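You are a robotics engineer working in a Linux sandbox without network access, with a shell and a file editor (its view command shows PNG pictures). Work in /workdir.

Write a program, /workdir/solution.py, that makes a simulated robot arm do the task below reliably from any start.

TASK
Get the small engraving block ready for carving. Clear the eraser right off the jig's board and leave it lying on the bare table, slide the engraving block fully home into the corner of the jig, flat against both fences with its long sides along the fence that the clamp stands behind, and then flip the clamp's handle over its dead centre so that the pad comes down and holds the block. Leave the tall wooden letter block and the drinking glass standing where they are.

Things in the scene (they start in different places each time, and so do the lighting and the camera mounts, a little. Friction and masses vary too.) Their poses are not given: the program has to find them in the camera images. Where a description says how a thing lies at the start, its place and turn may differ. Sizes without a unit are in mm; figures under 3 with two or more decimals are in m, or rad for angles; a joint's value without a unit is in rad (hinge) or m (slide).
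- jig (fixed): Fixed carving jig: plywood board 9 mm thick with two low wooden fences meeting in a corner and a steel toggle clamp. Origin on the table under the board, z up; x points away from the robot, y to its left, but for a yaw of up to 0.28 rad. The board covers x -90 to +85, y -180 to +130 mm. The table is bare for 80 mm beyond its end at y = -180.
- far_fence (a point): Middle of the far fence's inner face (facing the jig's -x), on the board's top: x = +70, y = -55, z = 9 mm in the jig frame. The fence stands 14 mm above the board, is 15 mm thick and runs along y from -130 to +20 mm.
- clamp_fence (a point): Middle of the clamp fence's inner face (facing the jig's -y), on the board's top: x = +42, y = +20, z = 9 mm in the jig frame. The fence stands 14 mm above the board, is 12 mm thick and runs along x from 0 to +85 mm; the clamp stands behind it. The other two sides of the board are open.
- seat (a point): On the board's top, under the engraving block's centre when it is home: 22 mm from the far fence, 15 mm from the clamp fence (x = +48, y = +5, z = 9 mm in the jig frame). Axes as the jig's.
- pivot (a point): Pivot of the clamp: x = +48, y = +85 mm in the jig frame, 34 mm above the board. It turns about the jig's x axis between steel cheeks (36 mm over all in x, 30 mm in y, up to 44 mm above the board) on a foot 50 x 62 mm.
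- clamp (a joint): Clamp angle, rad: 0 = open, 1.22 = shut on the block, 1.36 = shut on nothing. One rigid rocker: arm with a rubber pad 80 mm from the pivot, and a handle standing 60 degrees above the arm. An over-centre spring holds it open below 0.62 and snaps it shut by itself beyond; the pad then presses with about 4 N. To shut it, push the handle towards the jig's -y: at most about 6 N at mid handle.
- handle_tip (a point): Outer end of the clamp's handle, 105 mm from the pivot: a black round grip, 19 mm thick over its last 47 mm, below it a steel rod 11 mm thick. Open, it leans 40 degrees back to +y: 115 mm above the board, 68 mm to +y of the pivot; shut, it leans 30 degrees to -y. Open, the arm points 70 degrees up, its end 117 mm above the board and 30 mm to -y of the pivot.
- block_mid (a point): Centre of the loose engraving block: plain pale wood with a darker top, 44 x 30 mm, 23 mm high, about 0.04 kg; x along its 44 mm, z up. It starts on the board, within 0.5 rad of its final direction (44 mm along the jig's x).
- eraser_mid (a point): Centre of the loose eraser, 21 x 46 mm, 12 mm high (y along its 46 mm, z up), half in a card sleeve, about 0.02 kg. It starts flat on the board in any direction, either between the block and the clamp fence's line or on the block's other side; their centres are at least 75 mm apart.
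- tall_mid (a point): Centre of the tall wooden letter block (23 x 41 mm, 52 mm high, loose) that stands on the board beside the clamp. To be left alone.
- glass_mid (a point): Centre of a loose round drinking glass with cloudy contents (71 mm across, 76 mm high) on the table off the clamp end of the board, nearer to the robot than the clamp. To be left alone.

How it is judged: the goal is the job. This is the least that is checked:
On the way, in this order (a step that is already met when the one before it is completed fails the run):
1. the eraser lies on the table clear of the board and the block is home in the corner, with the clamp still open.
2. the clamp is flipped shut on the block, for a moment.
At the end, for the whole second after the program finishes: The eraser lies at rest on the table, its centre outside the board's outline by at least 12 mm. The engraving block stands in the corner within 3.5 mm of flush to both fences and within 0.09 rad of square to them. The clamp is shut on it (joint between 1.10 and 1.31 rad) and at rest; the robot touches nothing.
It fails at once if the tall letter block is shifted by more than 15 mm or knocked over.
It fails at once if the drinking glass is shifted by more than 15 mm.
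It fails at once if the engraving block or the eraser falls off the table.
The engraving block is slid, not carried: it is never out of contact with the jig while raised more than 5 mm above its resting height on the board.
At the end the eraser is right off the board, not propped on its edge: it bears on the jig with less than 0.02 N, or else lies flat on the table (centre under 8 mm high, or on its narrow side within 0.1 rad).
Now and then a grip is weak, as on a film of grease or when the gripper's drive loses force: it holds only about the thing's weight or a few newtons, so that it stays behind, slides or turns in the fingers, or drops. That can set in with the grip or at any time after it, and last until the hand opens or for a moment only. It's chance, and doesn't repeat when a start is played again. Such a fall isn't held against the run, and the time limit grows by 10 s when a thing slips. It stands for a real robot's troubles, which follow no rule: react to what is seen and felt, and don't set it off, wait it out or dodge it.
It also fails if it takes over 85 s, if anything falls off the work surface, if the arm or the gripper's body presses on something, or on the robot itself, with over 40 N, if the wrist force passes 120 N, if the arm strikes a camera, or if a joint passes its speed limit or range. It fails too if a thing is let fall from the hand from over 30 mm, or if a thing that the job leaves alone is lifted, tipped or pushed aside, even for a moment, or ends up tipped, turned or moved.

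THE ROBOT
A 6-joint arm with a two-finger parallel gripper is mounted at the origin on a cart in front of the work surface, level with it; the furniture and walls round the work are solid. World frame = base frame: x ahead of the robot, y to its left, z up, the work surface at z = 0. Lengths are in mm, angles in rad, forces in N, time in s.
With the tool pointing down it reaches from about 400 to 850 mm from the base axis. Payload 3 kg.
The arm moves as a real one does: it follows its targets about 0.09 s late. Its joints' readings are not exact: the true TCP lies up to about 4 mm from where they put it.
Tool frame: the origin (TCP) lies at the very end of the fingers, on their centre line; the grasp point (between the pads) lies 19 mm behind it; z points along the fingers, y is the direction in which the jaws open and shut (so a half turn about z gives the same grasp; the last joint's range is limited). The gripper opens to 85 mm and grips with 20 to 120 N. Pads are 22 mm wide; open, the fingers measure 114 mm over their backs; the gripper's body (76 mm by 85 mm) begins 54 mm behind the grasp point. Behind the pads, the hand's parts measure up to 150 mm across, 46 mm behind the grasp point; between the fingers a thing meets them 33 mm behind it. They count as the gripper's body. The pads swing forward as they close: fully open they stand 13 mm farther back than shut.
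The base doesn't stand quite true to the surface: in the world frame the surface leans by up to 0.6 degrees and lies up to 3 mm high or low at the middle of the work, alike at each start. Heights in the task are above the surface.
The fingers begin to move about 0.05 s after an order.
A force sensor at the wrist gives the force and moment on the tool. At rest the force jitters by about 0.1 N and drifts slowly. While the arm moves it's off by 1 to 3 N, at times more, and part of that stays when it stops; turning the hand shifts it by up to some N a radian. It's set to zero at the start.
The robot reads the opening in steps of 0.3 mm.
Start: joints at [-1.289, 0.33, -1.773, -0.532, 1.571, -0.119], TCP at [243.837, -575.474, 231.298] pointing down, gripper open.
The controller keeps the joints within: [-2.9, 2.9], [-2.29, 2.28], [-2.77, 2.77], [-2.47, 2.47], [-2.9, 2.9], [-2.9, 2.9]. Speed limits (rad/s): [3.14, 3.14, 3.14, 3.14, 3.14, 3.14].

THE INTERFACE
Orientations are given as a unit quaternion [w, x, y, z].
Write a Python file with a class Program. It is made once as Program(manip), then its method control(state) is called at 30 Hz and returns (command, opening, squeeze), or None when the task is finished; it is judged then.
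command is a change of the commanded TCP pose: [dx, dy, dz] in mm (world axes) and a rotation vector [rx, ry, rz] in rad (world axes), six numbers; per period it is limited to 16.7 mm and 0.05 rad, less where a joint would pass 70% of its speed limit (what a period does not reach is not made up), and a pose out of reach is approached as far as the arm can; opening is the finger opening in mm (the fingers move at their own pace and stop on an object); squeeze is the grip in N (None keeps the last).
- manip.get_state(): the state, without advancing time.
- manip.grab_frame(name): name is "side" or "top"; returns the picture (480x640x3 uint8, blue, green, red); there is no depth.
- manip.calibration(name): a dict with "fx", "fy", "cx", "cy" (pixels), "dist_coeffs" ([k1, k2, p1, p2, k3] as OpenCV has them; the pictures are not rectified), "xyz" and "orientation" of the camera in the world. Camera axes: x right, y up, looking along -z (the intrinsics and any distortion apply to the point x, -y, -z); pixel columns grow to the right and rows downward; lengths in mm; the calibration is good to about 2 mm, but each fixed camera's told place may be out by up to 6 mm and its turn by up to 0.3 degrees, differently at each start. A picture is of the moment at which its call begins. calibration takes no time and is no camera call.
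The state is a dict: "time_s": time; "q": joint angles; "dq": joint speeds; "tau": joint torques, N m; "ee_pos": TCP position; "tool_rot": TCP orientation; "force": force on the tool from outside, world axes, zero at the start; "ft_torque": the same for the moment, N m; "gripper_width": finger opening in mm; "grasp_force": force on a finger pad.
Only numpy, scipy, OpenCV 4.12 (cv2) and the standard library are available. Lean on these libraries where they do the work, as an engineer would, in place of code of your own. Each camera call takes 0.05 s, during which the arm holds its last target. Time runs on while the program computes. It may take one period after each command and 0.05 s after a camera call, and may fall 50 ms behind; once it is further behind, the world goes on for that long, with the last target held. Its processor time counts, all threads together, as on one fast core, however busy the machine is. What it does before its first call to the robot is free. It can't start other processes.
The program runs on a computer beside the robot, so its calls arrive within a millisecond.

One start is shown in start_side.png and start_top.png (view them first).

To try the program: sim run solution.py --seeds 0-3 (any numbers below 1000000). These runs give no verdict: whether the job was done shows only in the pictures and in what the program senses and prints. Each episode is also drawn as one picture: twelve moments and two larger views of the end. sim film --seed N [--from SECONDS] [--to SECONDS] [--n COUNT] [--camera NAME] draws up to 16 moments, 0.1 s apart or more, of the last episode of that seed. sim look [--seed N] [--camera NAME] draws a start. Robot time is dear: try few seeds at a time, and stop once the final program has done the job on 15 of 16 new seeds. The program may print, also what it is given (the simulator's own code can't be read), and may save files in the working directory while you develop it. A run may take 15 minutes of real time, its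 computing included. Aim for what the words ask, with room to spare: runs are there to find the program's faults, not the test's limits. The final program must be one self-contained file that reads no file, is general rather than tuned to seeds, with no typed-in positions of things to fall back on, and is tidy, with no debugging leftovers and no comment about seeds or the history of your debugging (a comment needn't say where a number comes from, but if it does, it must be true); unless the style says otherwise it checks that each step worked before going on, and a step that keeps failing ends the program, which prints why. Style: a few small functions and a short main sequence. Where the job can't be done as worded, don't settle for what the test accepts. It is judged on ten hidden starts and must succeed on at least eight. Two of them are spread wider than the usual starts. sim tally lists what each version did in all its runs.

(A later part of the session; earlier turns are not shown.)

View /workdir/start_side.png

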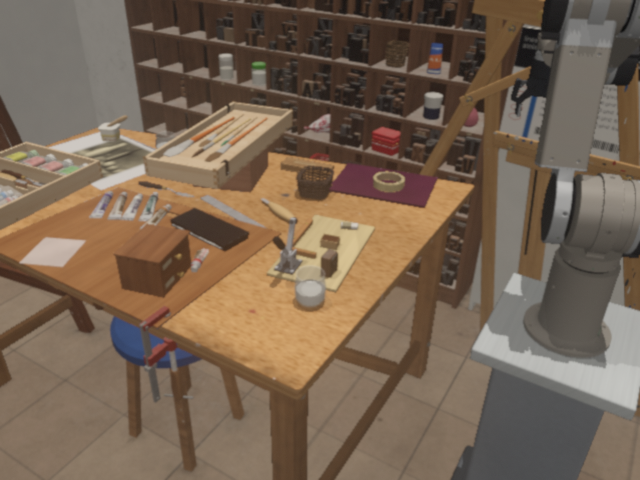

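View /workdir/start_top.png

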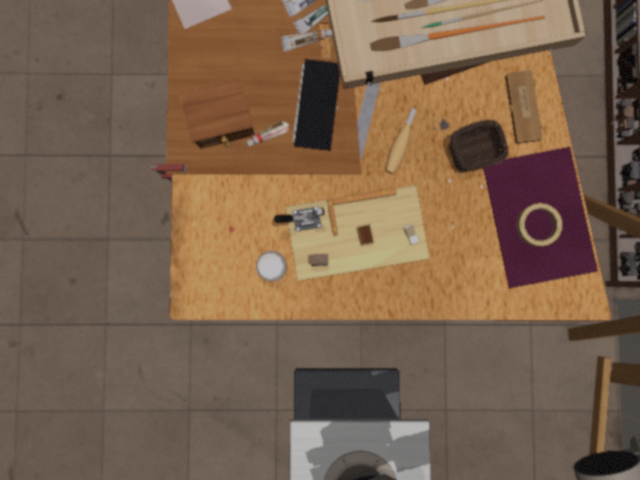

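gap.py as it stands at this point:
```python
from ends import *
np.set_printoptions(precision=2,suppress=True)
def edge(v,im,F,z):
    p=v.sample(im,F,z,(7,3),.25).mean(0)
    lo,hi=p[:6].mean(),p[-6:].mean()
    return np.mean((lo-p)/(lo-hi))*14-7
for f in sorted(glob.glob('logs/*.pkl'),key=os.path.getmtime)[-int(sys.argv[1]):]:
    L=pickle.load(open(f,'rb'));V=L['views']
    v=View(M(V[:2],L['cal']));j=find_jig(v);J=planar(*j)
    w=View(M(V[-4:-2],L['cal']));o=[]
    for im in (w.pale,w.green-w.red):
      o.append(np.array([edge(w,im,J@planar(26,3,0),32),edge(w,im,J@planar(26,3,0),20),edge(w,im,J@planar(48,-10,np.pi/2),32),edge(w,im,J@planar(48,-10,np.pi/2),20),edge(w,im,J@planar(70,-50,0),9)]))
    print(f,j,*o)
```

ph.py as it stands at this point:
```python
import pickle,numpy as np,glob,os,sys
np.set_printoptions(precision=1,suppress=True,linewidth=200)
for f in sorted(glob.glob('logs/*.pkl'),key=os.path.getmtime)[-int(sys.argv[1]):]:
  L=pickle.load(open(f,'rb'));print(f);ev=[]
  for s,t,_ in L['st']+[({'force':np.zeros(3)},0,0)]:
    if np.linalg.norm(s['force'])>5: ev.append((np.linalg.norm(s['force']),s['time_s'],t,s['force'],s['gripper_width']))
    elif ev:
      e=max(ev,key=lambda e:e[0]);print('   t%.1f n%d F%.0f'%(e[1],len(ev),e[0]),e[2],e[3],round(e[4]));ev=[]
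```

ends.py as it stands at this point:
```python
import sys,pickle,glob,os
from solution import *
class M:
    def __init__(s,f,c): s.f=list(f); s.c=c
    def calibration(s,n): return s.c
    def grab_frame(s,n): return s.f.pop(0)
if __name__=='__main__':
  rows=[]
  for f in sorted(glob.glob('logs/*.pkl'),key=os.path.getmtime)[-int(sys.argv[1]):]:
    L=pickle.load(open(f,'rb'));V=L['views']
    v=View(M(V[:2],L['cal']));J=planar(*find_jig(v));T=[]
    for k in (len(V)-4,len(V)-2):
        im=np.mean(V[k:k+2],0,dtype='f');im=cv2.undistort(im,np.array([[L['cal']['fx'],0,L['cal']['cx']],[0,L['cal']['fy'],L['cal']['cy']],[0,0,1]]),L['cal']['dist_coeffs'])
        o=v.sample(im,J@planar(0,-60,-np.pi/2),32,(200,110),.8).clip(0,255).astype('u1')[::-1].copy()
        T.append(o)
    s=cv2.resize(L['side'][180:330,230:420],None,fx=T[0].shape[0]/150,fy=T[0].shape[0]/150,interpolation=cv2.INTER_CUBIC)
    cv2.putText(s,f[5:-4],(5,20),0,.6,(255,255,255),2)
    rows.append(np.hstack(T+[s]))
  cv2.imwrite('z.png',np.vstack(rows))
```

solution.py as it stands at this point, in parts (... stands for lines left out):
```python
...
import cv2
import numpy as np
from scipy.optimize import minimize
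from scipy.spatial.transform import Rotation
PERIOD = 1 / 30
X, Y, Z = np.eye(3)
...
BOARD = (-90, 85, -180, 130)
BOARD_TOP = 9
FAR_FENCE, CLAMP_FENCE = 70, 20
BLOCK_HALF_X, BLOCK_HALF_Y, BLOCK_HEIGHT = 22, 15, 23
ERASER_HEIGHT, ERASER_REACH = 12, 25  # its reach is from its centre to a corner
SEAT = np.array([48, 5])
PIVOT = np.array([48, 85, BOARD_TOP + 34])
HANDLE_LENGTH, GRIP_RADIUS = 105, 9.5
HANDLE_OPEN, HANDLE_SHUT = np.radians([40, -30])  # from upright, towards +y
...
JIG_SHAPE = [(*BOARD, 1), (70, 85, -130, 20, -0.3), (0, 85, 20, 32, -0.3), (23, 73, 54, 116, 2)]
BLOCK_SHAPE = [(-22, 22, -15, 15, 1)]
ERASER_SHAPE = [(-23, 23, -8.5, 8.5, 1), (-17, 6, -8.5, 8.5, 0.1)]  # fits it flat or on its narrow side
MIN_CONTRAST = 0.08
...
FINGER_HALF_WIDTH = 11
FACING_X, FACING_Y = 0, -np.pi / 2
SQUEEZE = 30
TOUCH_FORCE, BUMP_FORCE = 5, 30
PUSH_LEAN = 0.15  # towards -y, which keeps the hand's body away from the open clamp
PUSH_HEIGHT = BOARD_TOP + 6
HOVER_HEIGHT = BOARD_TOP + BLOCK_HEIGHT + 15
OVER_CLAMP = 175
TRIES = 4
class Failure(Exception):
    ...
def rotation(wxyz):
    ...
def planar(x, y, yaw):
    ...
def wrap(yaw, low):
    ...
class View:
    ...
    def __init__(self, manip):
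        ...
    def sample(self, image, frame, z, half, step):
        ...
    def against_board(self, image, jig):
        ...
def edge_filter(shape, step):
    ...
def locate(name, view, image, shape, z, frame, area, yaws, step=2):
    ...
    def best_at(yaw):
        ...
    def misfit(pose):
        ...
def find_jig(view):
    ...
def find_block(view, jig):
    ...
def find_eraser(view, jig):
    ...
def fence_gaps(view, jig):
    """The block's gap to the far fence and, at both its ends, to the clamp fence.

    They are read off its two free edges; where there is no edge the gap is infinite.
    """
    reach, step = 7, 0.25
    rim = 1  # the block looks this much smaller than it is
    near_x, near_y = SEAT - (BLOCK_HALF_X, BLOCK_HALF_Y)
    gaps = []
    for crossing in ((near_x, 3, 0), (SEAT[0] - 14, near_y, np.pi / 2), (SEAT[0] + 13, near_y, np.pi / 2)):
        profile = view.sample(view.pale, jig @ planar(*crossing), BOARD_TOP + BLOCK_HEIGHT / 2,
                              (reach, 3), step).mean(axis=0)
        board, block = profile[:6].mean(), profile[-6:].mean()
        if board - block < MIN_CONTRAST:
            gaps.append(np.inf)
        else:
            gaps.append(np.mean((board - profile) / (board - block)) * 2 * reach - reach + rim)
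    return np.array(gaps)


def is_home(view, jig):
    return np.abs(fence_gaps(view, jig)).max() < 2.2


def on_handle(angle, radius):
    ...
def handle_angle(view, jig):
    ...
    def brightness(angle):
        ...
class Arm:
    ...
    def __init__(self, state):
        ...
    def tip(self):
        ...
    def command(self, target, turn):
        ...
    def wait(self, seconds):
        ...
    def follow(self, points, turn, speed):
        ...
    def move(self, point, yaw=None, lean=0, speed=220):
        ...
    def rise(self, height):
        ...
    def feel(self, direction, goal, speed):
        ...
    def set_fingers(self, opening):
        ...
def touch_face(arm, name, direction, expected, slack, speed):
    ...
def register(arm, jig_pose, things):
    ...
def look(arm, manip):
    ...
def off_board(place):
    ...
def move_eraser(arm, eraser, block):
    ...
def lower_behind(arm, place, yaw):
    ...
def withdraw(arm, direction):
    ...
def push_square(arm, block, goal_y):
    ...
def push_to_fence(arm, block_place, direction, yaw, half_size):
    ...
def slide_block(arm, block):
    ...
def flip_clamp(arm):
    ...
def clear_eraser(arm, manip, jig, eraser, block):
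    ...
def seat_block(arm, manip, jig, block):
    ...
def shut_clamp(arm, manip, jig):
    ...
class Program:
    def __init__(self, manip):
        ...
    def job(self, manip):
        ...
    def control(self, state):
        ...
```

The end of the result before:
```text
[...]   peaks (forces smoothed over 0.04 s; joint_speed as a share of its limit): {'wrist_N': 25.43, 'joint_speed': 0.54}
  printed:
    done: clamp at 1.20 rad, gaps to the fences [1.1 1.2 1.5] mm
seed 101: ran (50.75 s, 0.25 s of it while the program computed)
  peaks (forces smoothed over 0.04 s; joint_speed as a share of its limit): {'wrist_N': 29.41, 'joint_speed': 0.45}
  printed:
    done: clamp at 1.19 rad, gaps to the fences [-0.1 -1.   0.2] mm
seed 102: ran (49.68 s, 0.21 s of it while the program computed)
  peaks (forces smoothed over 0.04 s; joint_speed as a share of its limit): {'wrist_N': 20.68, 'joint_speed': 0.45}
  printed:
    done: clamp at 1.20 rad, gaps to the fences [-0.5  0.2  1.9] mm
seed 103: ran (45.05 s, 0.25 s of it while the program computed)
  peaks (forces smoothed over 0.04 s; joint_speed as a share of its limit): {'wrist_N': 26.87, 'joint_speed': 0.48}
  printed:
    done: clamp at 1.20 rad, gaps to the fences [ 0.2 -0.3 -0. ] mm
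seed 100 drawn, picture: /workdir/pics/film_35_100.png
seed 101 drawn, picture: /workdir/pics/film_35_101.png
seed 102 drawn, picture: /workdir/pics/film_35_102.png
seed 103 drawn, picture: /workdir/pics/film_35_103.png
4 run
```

```bash
cd /workdir; cat > crop.py <<'E'
import cv2,numpy as np,sys,glob
T=[]
for s in sys.argv[1:]:
    im=cv2.imread(sorted(glob.glob(f'pics/film_*_{s}.png'))[-1])
    a=cv2.resize(im[820:960,220:490],None,fx=2.2,fy=2.2,interpolation=cv2.INTER_CUBIC);b=cv2.resize(im[840:980,840:1000],None,fx=2.2,fy=2.2,interpolation=cv2.INTER_CUBIC)
    t=np.hstack([a,b]);cv2.putText(t,s,(5,22),0,.7,(255,255,255),2);T.append(t)
cv2.imwrite('z.png',np.vstack([np.hstack(T[i:i+2]) for i in range(0,len(T),2)]))
E
python3 crop.py 100 101 102 103
```

View /workdir/z.png

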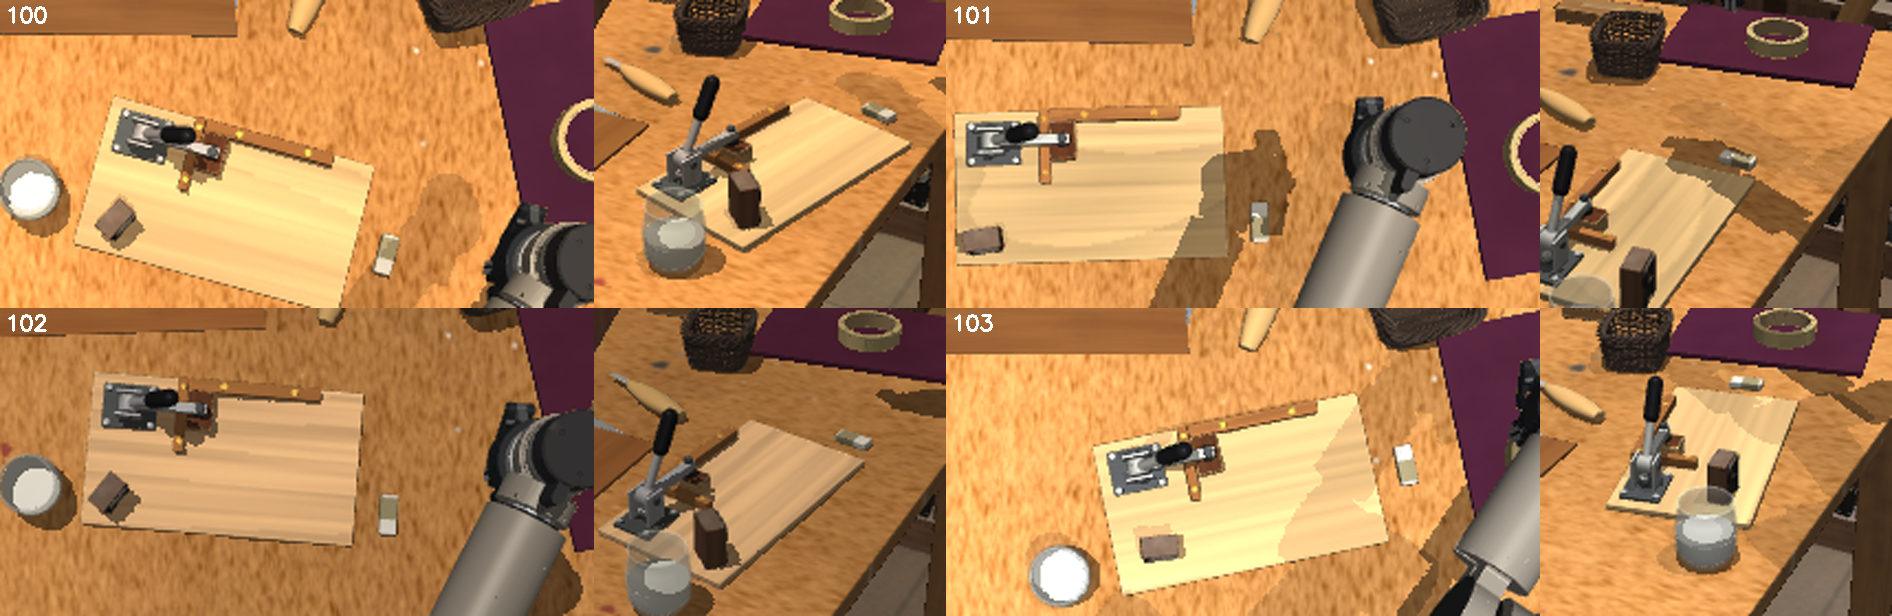

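```bash
cd /workdir; cat solution.py tail.py > dev.py; sim run dev.py --seeds 100,102 | grep -e gaps -e feel -e log; python3 gap.py 2; python3 ph.py 2; python3 - <<'E'
from ends import *
rows=[]
for f in sorted(glob.glob('logs/*.pkl'),key=os.path.getmtime)[-4:]:
    L=pickle.load(open(f,'rb'));V=L['views'];J=planar(*find_jig(View(M(V[:2],L['cal']))));T=[]
    for k in(-4,-2):
        w=View(M(V[k:][:2],L['cal']));F=J@planar(48,5,0)
        T.append(np.exp(w.sample(cv2.merge([w.pale+w.red,w.green,w.red]),F,20,(45,35),.25)))
        T.append(np.dstack([(w.sample(w.pale,F,20,(45,35),.25)+1.1)*300]*3))
    for t in T: cv2.rectangle(t,(180-88,140-60),(180+88,140+60),(255,0,0),1)
    rows.append(np.hstack(T))
cv2.imwrite('z.png',np.vstack(rows).clip(0,255).astype('u1'))
E
```

View /workdir/z.png

```text
     feel 4.6 [-0. -0. -1.] [  10.14 -211.39   -0.53]
     feel 6.9 [0. 1. 0.] [   9.96 -183.41    4.43]
     feel 11.7 [1. 0. 0.] [  60.14 -100.15   15.53]
     feel 14.8 [-0. -0. -1.] ('none', array([ -10.52, -145.52,   13.14]))
     feel 19.0 [-0. -0. -1.] [ -10.31 -217.29    2.69]
     feel 29.2 [0.98 0.2  0.  ] [ 15.28 -12.75  15.43]
     feel 34.3 [0.2  0.98 0.  ] [ 48.3  -20.41  15.58]
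     gaps [1.07 1.15 0.75]
     gaps [0.76 1.26 1.4 ]
     gaps [0.76 1.26 1.4 ]
    done: clamp at 1.19 rad, gaps to the fences [0.8 1.3 1.4] mm
     log 58654 q3min -2.4 q6 -1.0 2.01 enderr [-1.34  0.62  0.96]
     feel 5.0 [-0. -0. -1.] [   8.97 -211.03   -0.13]
     feel 6.3 [0. 1. 0.] [  10.59 -197.67    4.83]
     feel 10.7 [1. 0. 0.] [ 53.74 -90.12  15.58]
     feel 14.0 [-0. -0. -1.] ('none', array([-10.79, -45.6 ,  13.1 ]))
     feel 20.2 [-0. -0. -1.] [ -52.13 -217.54    2.64]
     feel 32.8 [0.98 0.2  0.  ] [ 15.29 -12.79  15.48]
     feel 38.0 [0.2  0.98 0.  ] [ 48.37 -20.36  15.56]
     gaps [0.77 0.69 0.4 ]
     gaps [-0.46  0.24  1.89]
     gaps [-0.46  0.24  1.89]
    done: clamp at 1.20 rad, gaps to the fences [-0.5  0.2  1.9] mm
     log 32121 q3min -2.31 q6 -1.04 1.94 enderr [-0.59 -0.1   1.56]
logs/32121.pkl [583.97  79.06  -0.11] [ 0.12 -0.24 -0.22 -0.27 -0.1 ] [-0.26 -0.86 -0.54 -0.55  0.23]
logs/58654.pkl [531.67  23.87  -0.26] [ 0.81  0.04 -0.    0.22 -0.24] [ 0.5  -0.24 -0.29  0.03 -0.18]
logs/32121.pkl
   t4.8 n3 F22 [   9.1 -211.    -0.2] [-12.    4.5  17.7] 0
   t6.2 n3 F8 [  10.5 -197.6    4.9] [ 3.7 -6.8 -0.1] 0
   t10.6 n3 F24 [ 53.8 -90.1  15.4] [-17.9   1.1  15.6] 0
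   t14.3 n1 F5 [-10.5 -45.6  11.8] [-2.2  0.5  4.8] 19
   t20.1 n2 F16 [ -51.8 -217.6    2.6] [-6.5  1.8 14.6] 19
   t32.7 n3 F29 [ 15.3 -12.8  15.4] [-22.6  -0.4  19. ] 12
   t37.8 n8 F8 [ 48.4 -20.3  15.5] [-4.5 -5.2  3.6] 12
   t44.0 n2 F5 [ 47.7 164.1 104.4] [-1.   5.2 -0.2] 0
   t44.2 n4 F6 [ 47.8 155.6 111.3] [-2.5  4.8  1.1] 0
   t44.3 n3 F5 [ 47.8 149.9 115.2] [-2.9  4.3  0.4] 0
logs/58654.pkl
   t4.5 n2 F20 [  10.2 -211.4   -0.6] [-11.9   3.7  15.4] 0
   t6.7 n4 F13 [  10.  -183.3    4.4] [ -4.1 -12.   -1.2] 0
   t11.5 n3 F22 [  60.2 -100.1   15.3] [-15.    4.6  14.9] 0
   t15.0 n1 F7 [ -10.3 -145.5   11.8] [-2.9  1.9  6.3] 19
   t18.8 n2 F24 [ -10.1 -217.4    2.6] [-11.    5.2  21. ] 19
   t29.1 n3 F32 [ 15.3 -12.7  15.3] [-23.6   2.2  21.2] 12
   t34.2 n8 F8 [ 48.4 -20.4  15.5] [-4.8 -4.3  3.8] 12
   t40.6 n7 F6 [ 47.8 155.6 111.3] [-2.8  5.7  0.5] 0
```

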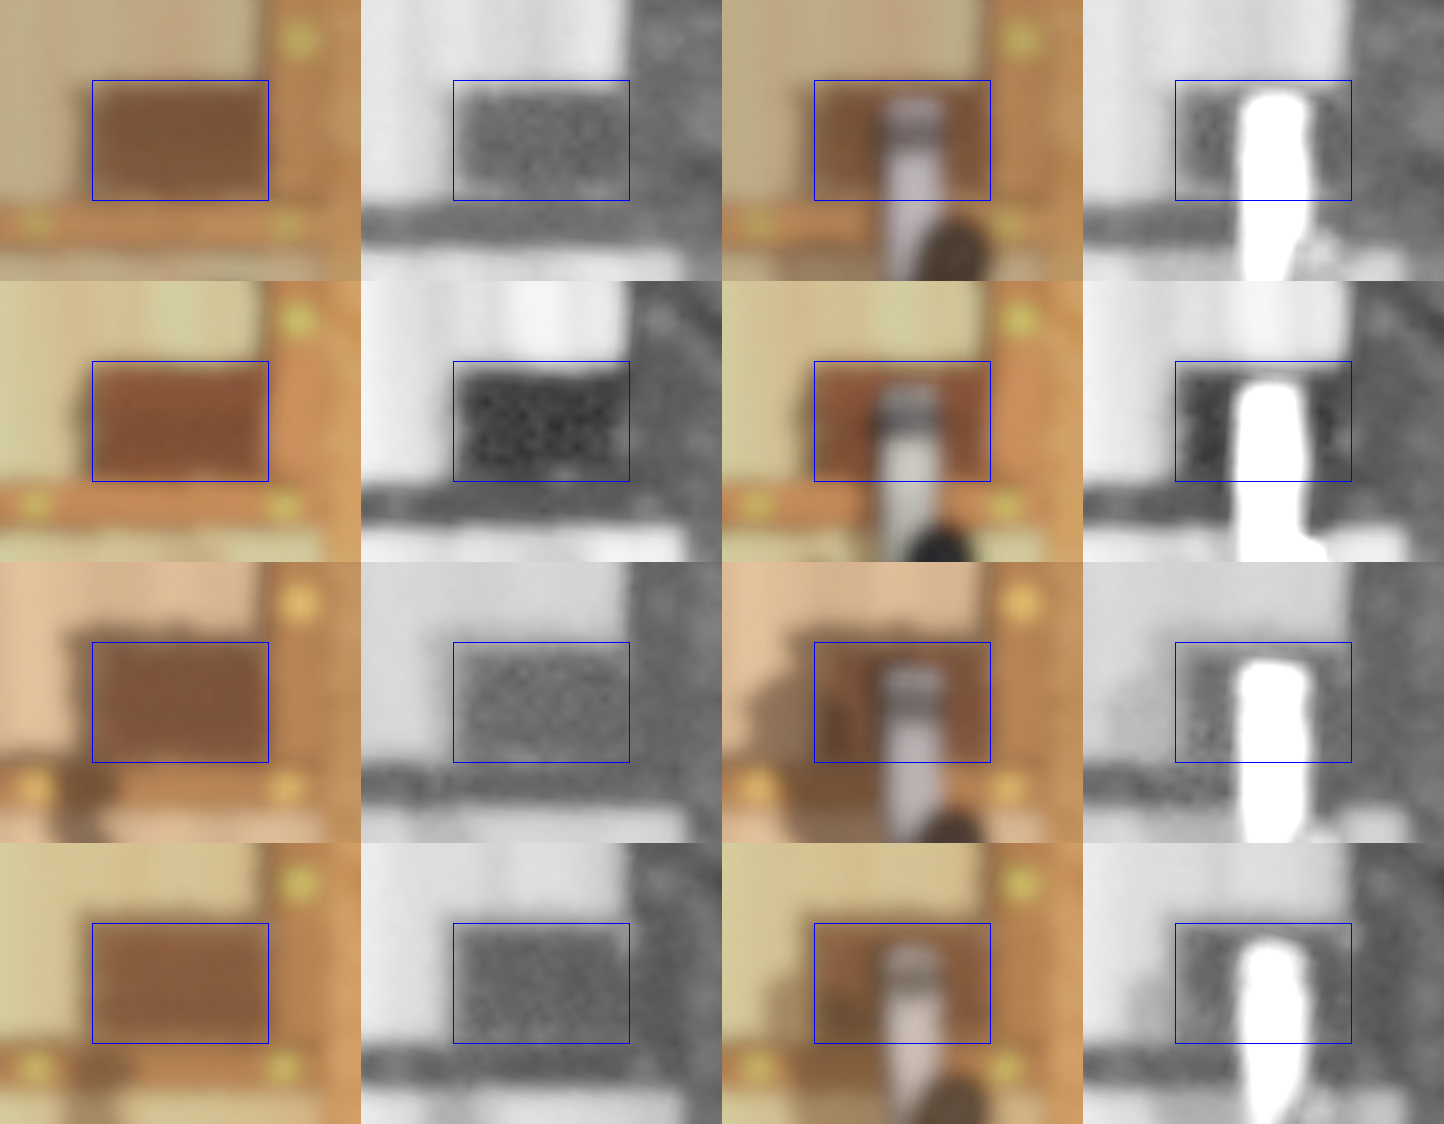

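```bash
cd /workdir; python3 - <<'E'
s=open('solution.py').read()
def rep(a,b):
    global s
    assert s.count(a)==1,a
    s=s.replace(a,b)
rep('(SEAT[0] - 14, near_y, np.pi / 2), (SEAT[0] + 13,','(SEAT[0] - 15, near_y, np.pi / 2), (SEAT[0] + 16,')
rep('(reach, 3), step','(reach, 2), step')
rep('.max() < 2.2','.max() < 2.4')
open('solution.py','w').write(s)
E
python3 - <<'E'
from ends import *
for f in sorted(glob.glob('logs/*.pkl'),key=os.path.getmtime):
    L=pickle.load(open(f,'rb'));V=L['views'];v=View(M(V[:2],L['cal']));J=planar(*find_jig(v))
    w=View(M(V[-4:-2],L['cal']))
    print([fence_gaps(View(M(V[k:][:2],L['cal'])),J).round(1) for k in(-4,-2)],'start',is_home(v,J),'shifted 3.5',[is_home(w,J@planar(*d,0)) for d in((3.5,0),(0,3.5),(8,0),(0,8))])
E
sim run solution.py --seeds 200-207 | grep -v -e drawn -e printed; python3 crop.py 200 201 202 203 204 205 206 207
```

View /workdir/z.png

```text
[array([-0.4, -0. ,  0.4], dtype=float32), array([-0.3,  0.3, -0.2], dtype=float32)] start False shifted 3.5 [np.False_, np.False_, np.False_, np.False_]
[array([-0.2, -1.1, -1.4], dtype=float32), array([-0.4, -0.8, -1. ], dtype=float32)] start False shifted 3.5 [np.True_, np.True_, np.False_, np.False_]
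[array([ 0.8,  0.1, -0.6], dtype=float32), array([ 0.5,  0. , -0.5], dtype=float32)] start False shifted 3.5 [np.False_, np.False_, np.False_, np.False_]
[array([-0. , -0.2, -0.3], dtype=float32), array([ 0. , -0.3, -0.1], dtype=float32)] start False shifted 3.5 [np.False_, np.False_, np.False_, np.False_]
[array([ 0.6, -0.8, -0.4], dtype=float32), array([ 0.6, -0.6, -0.6], dtype=float32)] start False shifted 3.5 [np.False_, np.True_, np.False_, np.False_]
[array([ 0.7, -0.4, -0.3], dtype=float32), array([ 0.6, -0.3, -0. ], dtype=float32)] start False shifted 3.5 [np.False_, np.False_, np.False_, np.False_]
[array([0.7, 0.7, 0.1], dtype=float32), array([-0.4,  0.2,  0.4], dtype=float32)] start False shifted 3.5 [np.True_, np.False_, np.False_, np.False_]
[array([1. , 1.2, 0.9], dtype=float32), array([0.8, 1.4, 0.8], dtype=float32)] start False shifted 3.5 [np.False_, np.False_, np.False_, np.False_]
seed 200: ran (46.54 s, 0.11 s of it while the program computed)
  peaks (forces smoothed over 0.04 s; joint_speed as a share of its limit): {'wrist_N': 25.79, 'joint_speed': 0.49}
    done: clamp at 1.19 rad, gaps to the fences [-1.  -1.2 -1.1] mm
seed 201: ran (47.59 s, 0.29 s of it while the program computed)
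  peaks (forces smoothed over 0.04 s; joint_speed as a share of its limit): {'wrist_N': 28.4, 'joint_speed': 0.49}
    done: clamp at 1.19 rad, gaps to the fences [-0.2 -0.7 -0.5] mm
seed 202: ran (49.43 s, 0.3 s of it while the program computed)
  peaks (forces smoothed over 0.04 s; joint_speed as a share of its limit): {'wrist_N': 30.74, 'joint_speed': 0.45}
    done: clamp at 1.17 rad, gaps to the fences [-0.1 -0.3 -0.7] mm
seed 203: ran (46.11 s, 0.34 s of it while the program computed)
  peaks (forces smoothed over 0.04 s; joint_speed as a share of its limit): {'wrist_N': 30.22, 'joint_speed': 0.5}
    done: clamp at 1.19 rad, gaps to the fences [-0.3 -0.8 -0.1] mm
seed 204: ran (47.15 s, 0.12 s of it while the program computed)
  peaks (forces smoothed over 0.04 s; joint_speed as a share of its limit): {'wrist_N': 24.93, 'joint_speed': 0.51}
    done: clamp at 1.17 rad, gaps to the fences [-0.3 -0.7 -0.6] mm
seed 205: ran (48.33 s, 0.2 s of it while the program computed)
  peaks (forces smoothed over 0.04 s; joint_speed as a share of its limit): {'wrist_N': 27.96, 'joint_speed': 0.48}
    done: clamp at 1.20 rad, gaps to the fences [-0.9 -1.3 -1. ] mm
seed 206: ran (48.9 s, 0.13 s of it while the program computed)
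  peaks (forces smoothed over 0.04 s; joint_speed as a share of its limit): {'wrist_N': 29.21, 'joint_speed': 0.47}
    done: clamp at 1.20 rad, gaps to the fences [ 0.8 -0.6 -0.8] mm
seed 207: ran (51.44 s, 0.24 s of it while the program computed)
  peaks (forces smoothed over 0.04 s; joint_speed as a share of its limit): {'wrist_N': 28.55, 'joint_speed': 0.45}
    done: clamp at 1.17 rad, gaps to the fences [ 0.2 -0.2 -1.2] mm
8 run
```

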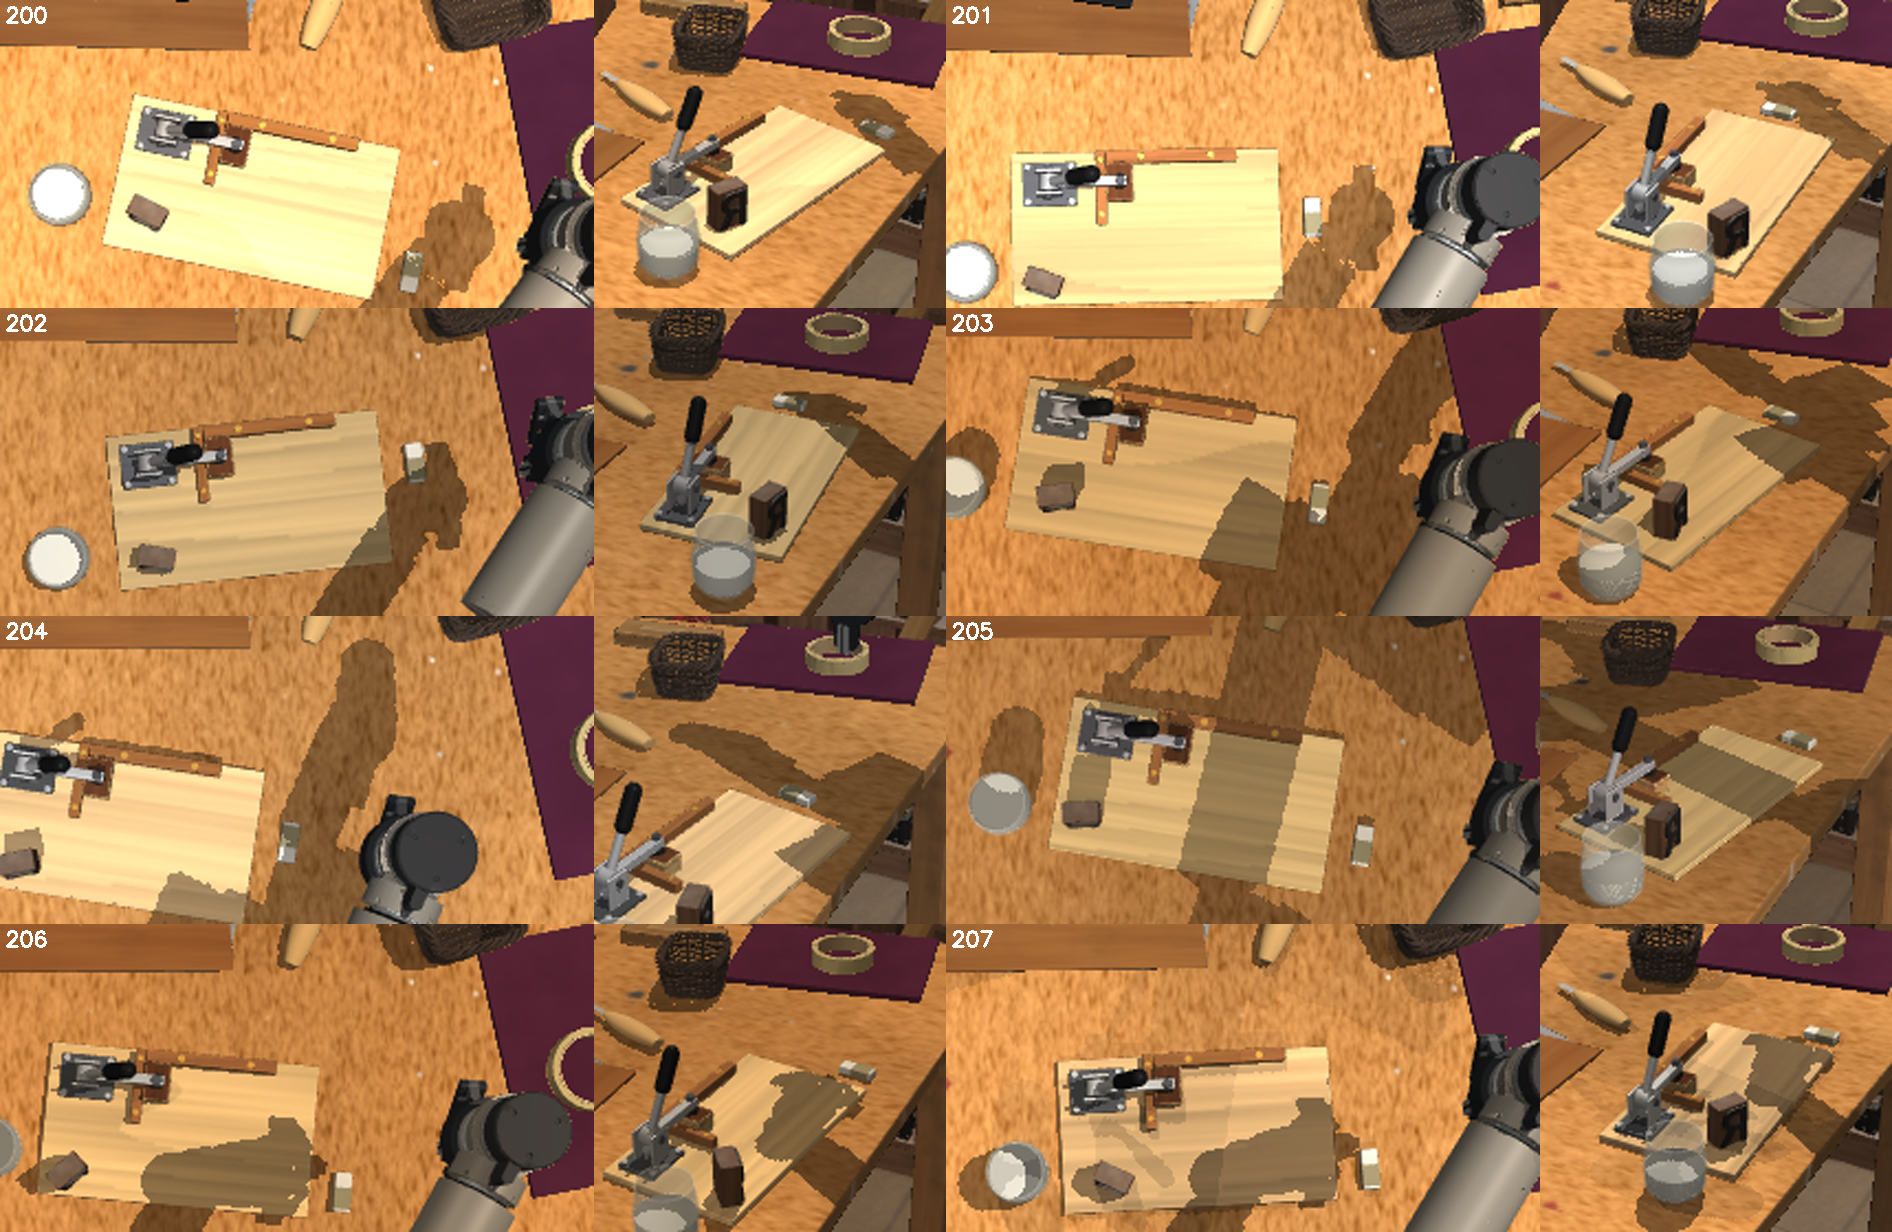

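```bash
cd /workdir; sim run solution.py --seeds 208-215 | grep -v -e drawn -e printed; python3 crop.py 208 209 210 211 212 213 214 215; sim tally
```

View /workdir/z.png

```text
seed 208: ran (49.48 s, 0.42 s of it while the program computed)
  peaks (forces smoothed over 0.04 s; joint_speed as a share of its limit): {'wrist_N': 24.65, 'joint_speed': 0.46}
    done: clamp at 1.15 rad, gaps to the fences [-0.7 -0.3  0.1] mm
seed 209: ran (50.53 s, 0.4 s of it while the program computed)
  peaks (forces smoothed over 0.04 s; joint_speed as a share of its limit): {'wrist_N': 34.84, 'joint_speed': 0.46}
    done: clamp at 1.19 rad, gaps to the fences [ 0.9 -0.3 -0.4] mm
seed 210: ran (48.98 s, 0.25 s of it while the program computed)
  peaks (forces smoothed over 0.04 s; joint_speed as a share of its limit): {'wrist_N': 28.76, 'joint_speed': 0.45}
    done: clamp at 1.15 rad, gaps to the fences [-0.2 -0.7 -1.1] mm
seed 211: ran (45.98 s, 0.21 s of it while the program computed)
  peaks (forces smoothed over 0.04 s; joint_speed as a share of its limit): {'wrist_N': 26.95, 'joint_speed': 0.49}
    done: clamp at 1.19 rad, gaps to the fences [-0.  -0.1  0.2] mm
seed 212: ran (49.08 s, 0.18 s of it while the program computed)
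  peaks (forces smoothed over 0.04 s; joint_speed as a share of its limit): {'wrist_N': 28.38, 'joint_speed': 0.43}
    done: clamp at 1.22 rad, gaps to the fences [-0.2  0.2  0.1] mm
seed 213: ran (46.73 s, 0.16 s of it while the program computed)
  peaks (forces smoothed over 0.04 s; joint_speed as a share of its limit): {'wrist_N': 32.64, 'joint_speed': 0.49}
    done: clamp at 1.20 rad, gaps to the fences [ 0.9  0.5 -0.5] mm
seed 214: ran (38.33 s, 0.3 s of it while the program computed)
  peaks (forces smoothed over 0.04 s; joint_speed as a share of its limit): {'wrist_N': 79.45, 'joint_speed': 0.44}
    stopped: the hand bumped into something at [ 47. -50.  30.]
seed 215: ran (46.17 s, 0.17 s of it while the program computed)
  peaks (forces smoothed over 0.04 s; joint_speed as a share of its limit): {'wrist_N': 27.16, 'joint_speed': 0.48}
    done: clamp at 1.15 rad, gaps to the fences [ 0.2 -0.6 -0.5] mm
8 run
version 1, cap.py: 2 runs, on seeds 0-1; peak wrist force 0 N, highest fall 0 mm, largest shift of a thing to be left alone 0 mm
version 2, cap.py: 20 runs, on seeds 0-19; peak wrist force 0 N, highest fall 0 mm, largest shift of a thing to be left alone 0 mm
version 3, exp.py: 1 runs, on seeds 3; peak wrist force 71 N, highest fall 0 mm, largest shift of a thing to be left alone 0 mm
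version 4, dev.py: 2 runs, on seeds 2-3; peak wrist force 33 N, highest fall 0 mm, largest shift of a thing to be left alone 0 mm
version 5, dev.py: 4 runs, on seeds 6,11,16-17; peak wrist force 29 N, highest fall 1 mm, largest shift of a thing to be left alone 0 mm
version 6, devf.py: 2 runs, on seeds 6,16; peak wrist force 26 N, highest fall 12 mm, largest shift of a thing to be left alone 0 mm
version 7, solution.py: 4 runs, on seeds 100-103; peak wrist force 29 N, highest fall 1 mm, largest shift of a thing to be left alone 0 mm
version 8, dev.py: 2 runs, on seeds 100,102; peak wrist force 24 N, highest fall 1 mm, largest shift of a thing to be left alone 0 mm
version 9, solution.py as it stands: 16 runs, on seeds 200-215; peak wrist force 80 N, highest fall 1 mm, largest shift of a thing to be left alone 0 mm
```

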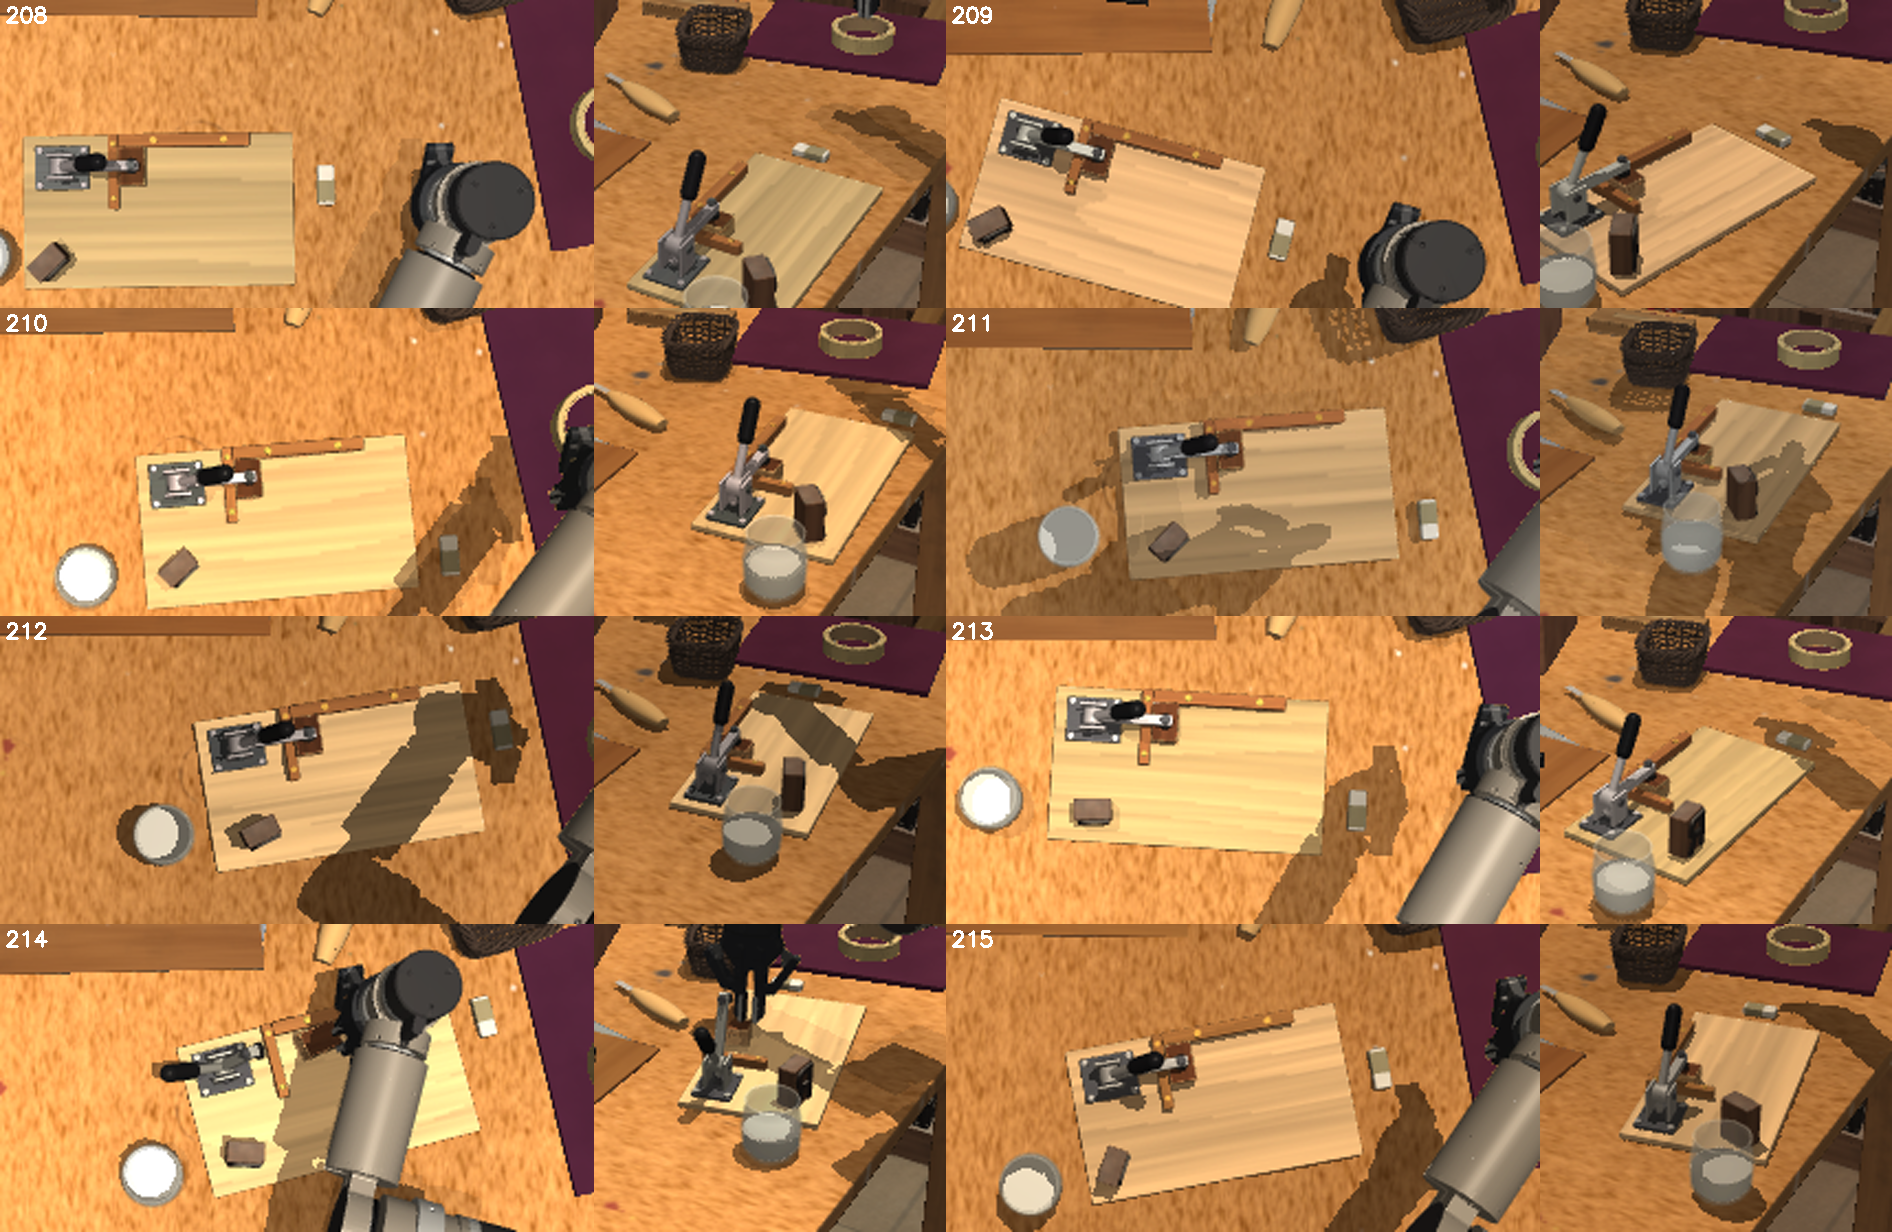

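```bash
cd /workdir; sim film --seed 214 --from 25 --to 37 --n 16 --camera side; sim look --seed 214 --camera top; ls -t pics | head -3
```

```text
picture: /workdir/pics/part_2_214.png
picture: /workdir/pics/look_2.png
look_2.png
part_2_214.png
film_53_215.png
```

View /workdir/pics/part_2_214.png

```bash
cd /workdir; sim film --seed 214 --from 25 --to 37 --n 16 --camera top; python3 -c "
import cv2,numpy as np
a=cv2.imread('pics/look_2.png');print(a.shape);b=cv2.imread('pics/film_53_214.png')
cv2.imwrite('z.png',np.hstack([cv2.resize(a[160:310,280:480],None,fx=4,fy=4,interpolation=cv2.INTER_CUBIC),cv2.resize(b[820:970,270:470],None,fx=4,fy=4,interpolation=cv2.INTER_CUBIC)]))"
```

View /workdir/z.png

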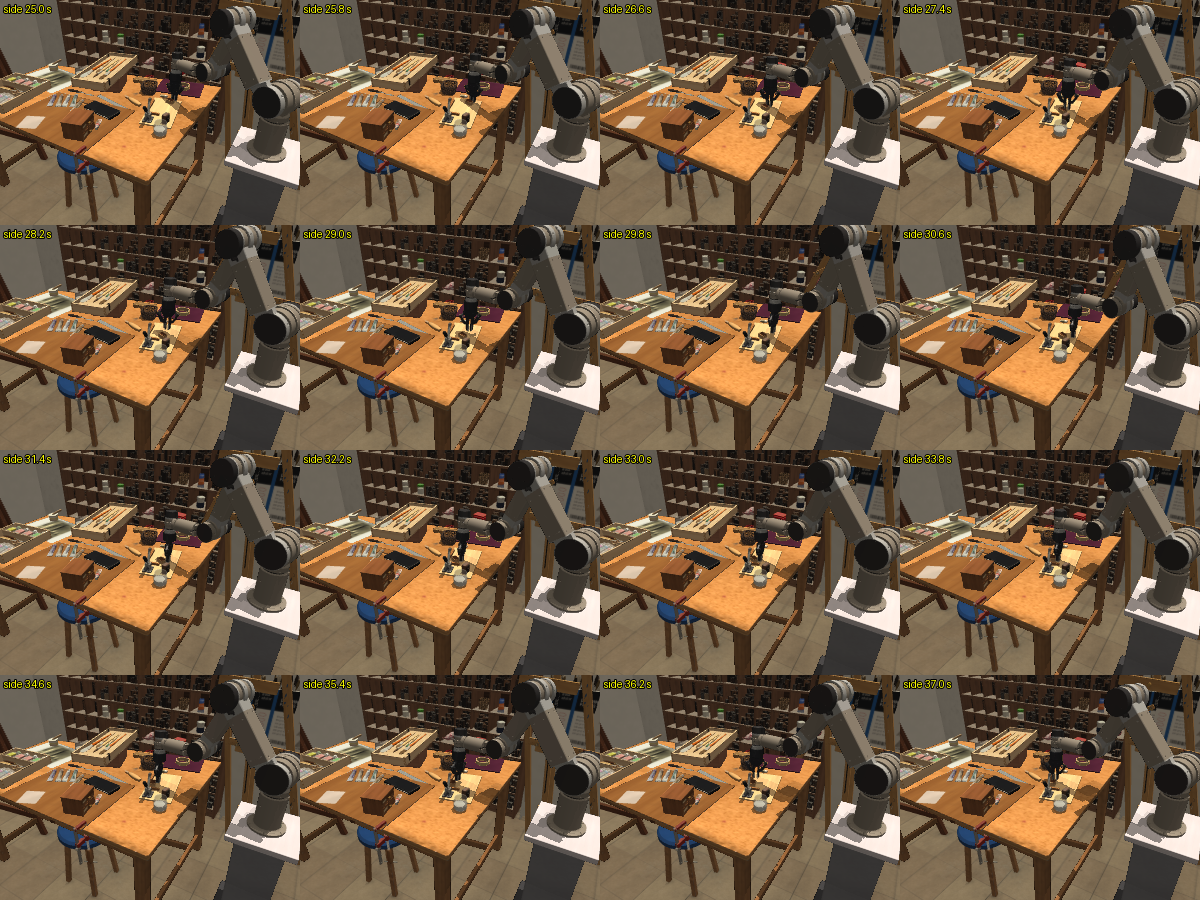

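```text
picture: /workdir/pics/part_3_214.png
(480, 640, 3)
```

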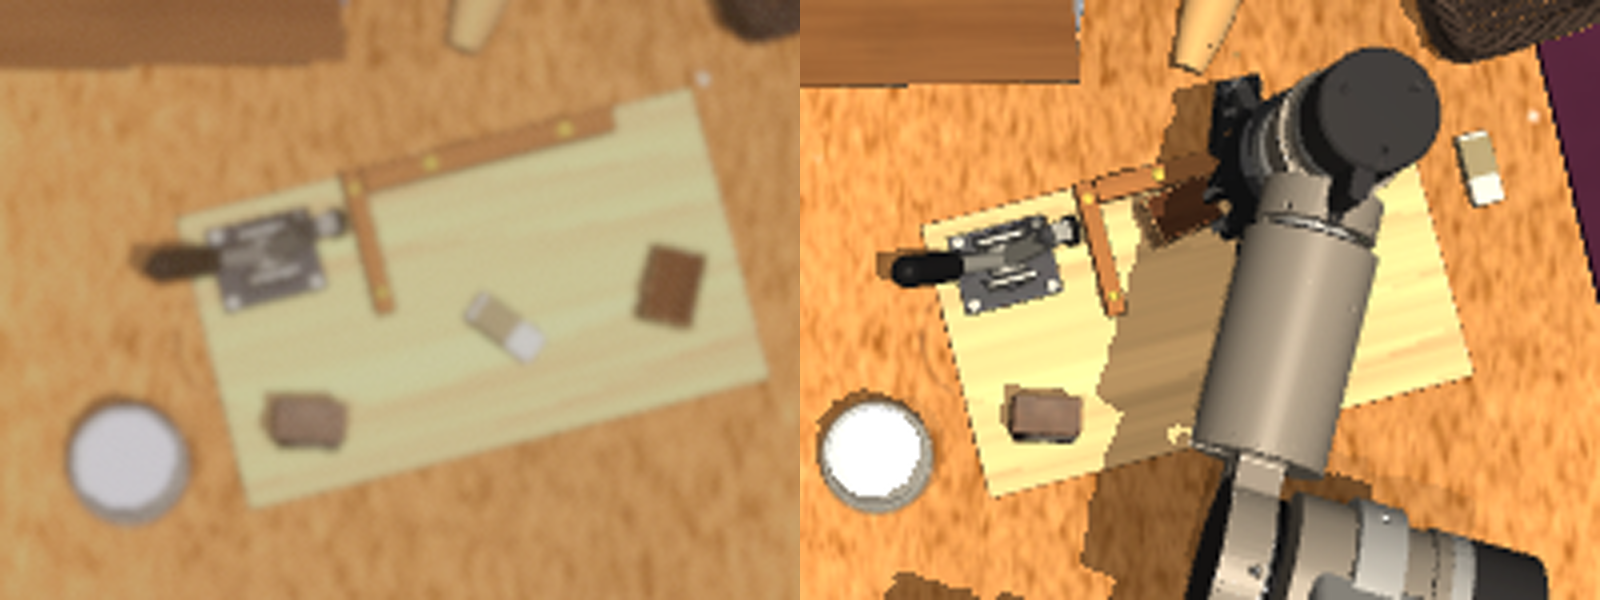

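```bash
cd /workdir; sim film --seed 214 --from 25.5 --to 34.5 --n 16 --camera top;  sim film --seed 214 --from 27 --to 28 --n 1 --camera top; python3 -c "
import cv2,numpy as np,glob
print(cv2.imread('pics/part_5_214.png').shape)
a=cv2.imread('pics/part_4_214.png')
T=[cv2.resize(a[r*225+75:r*225+135,c*300+140:c*300+220],None,fx=5,fy=5,interpolation=cv2.INTER_CUBIC) for r in range(4) for c in range(4)]
cv2.imwrite('z.png',np.vstack([np.hstack(T[i:i+4]) for i in range(0,16,4)]))"
```

View /workdir/z.png

```text
picture: /workdir/pics/part_4_214.png
picture: /workdir/pics/part_5_214.png
(450, 1200, 3)
```

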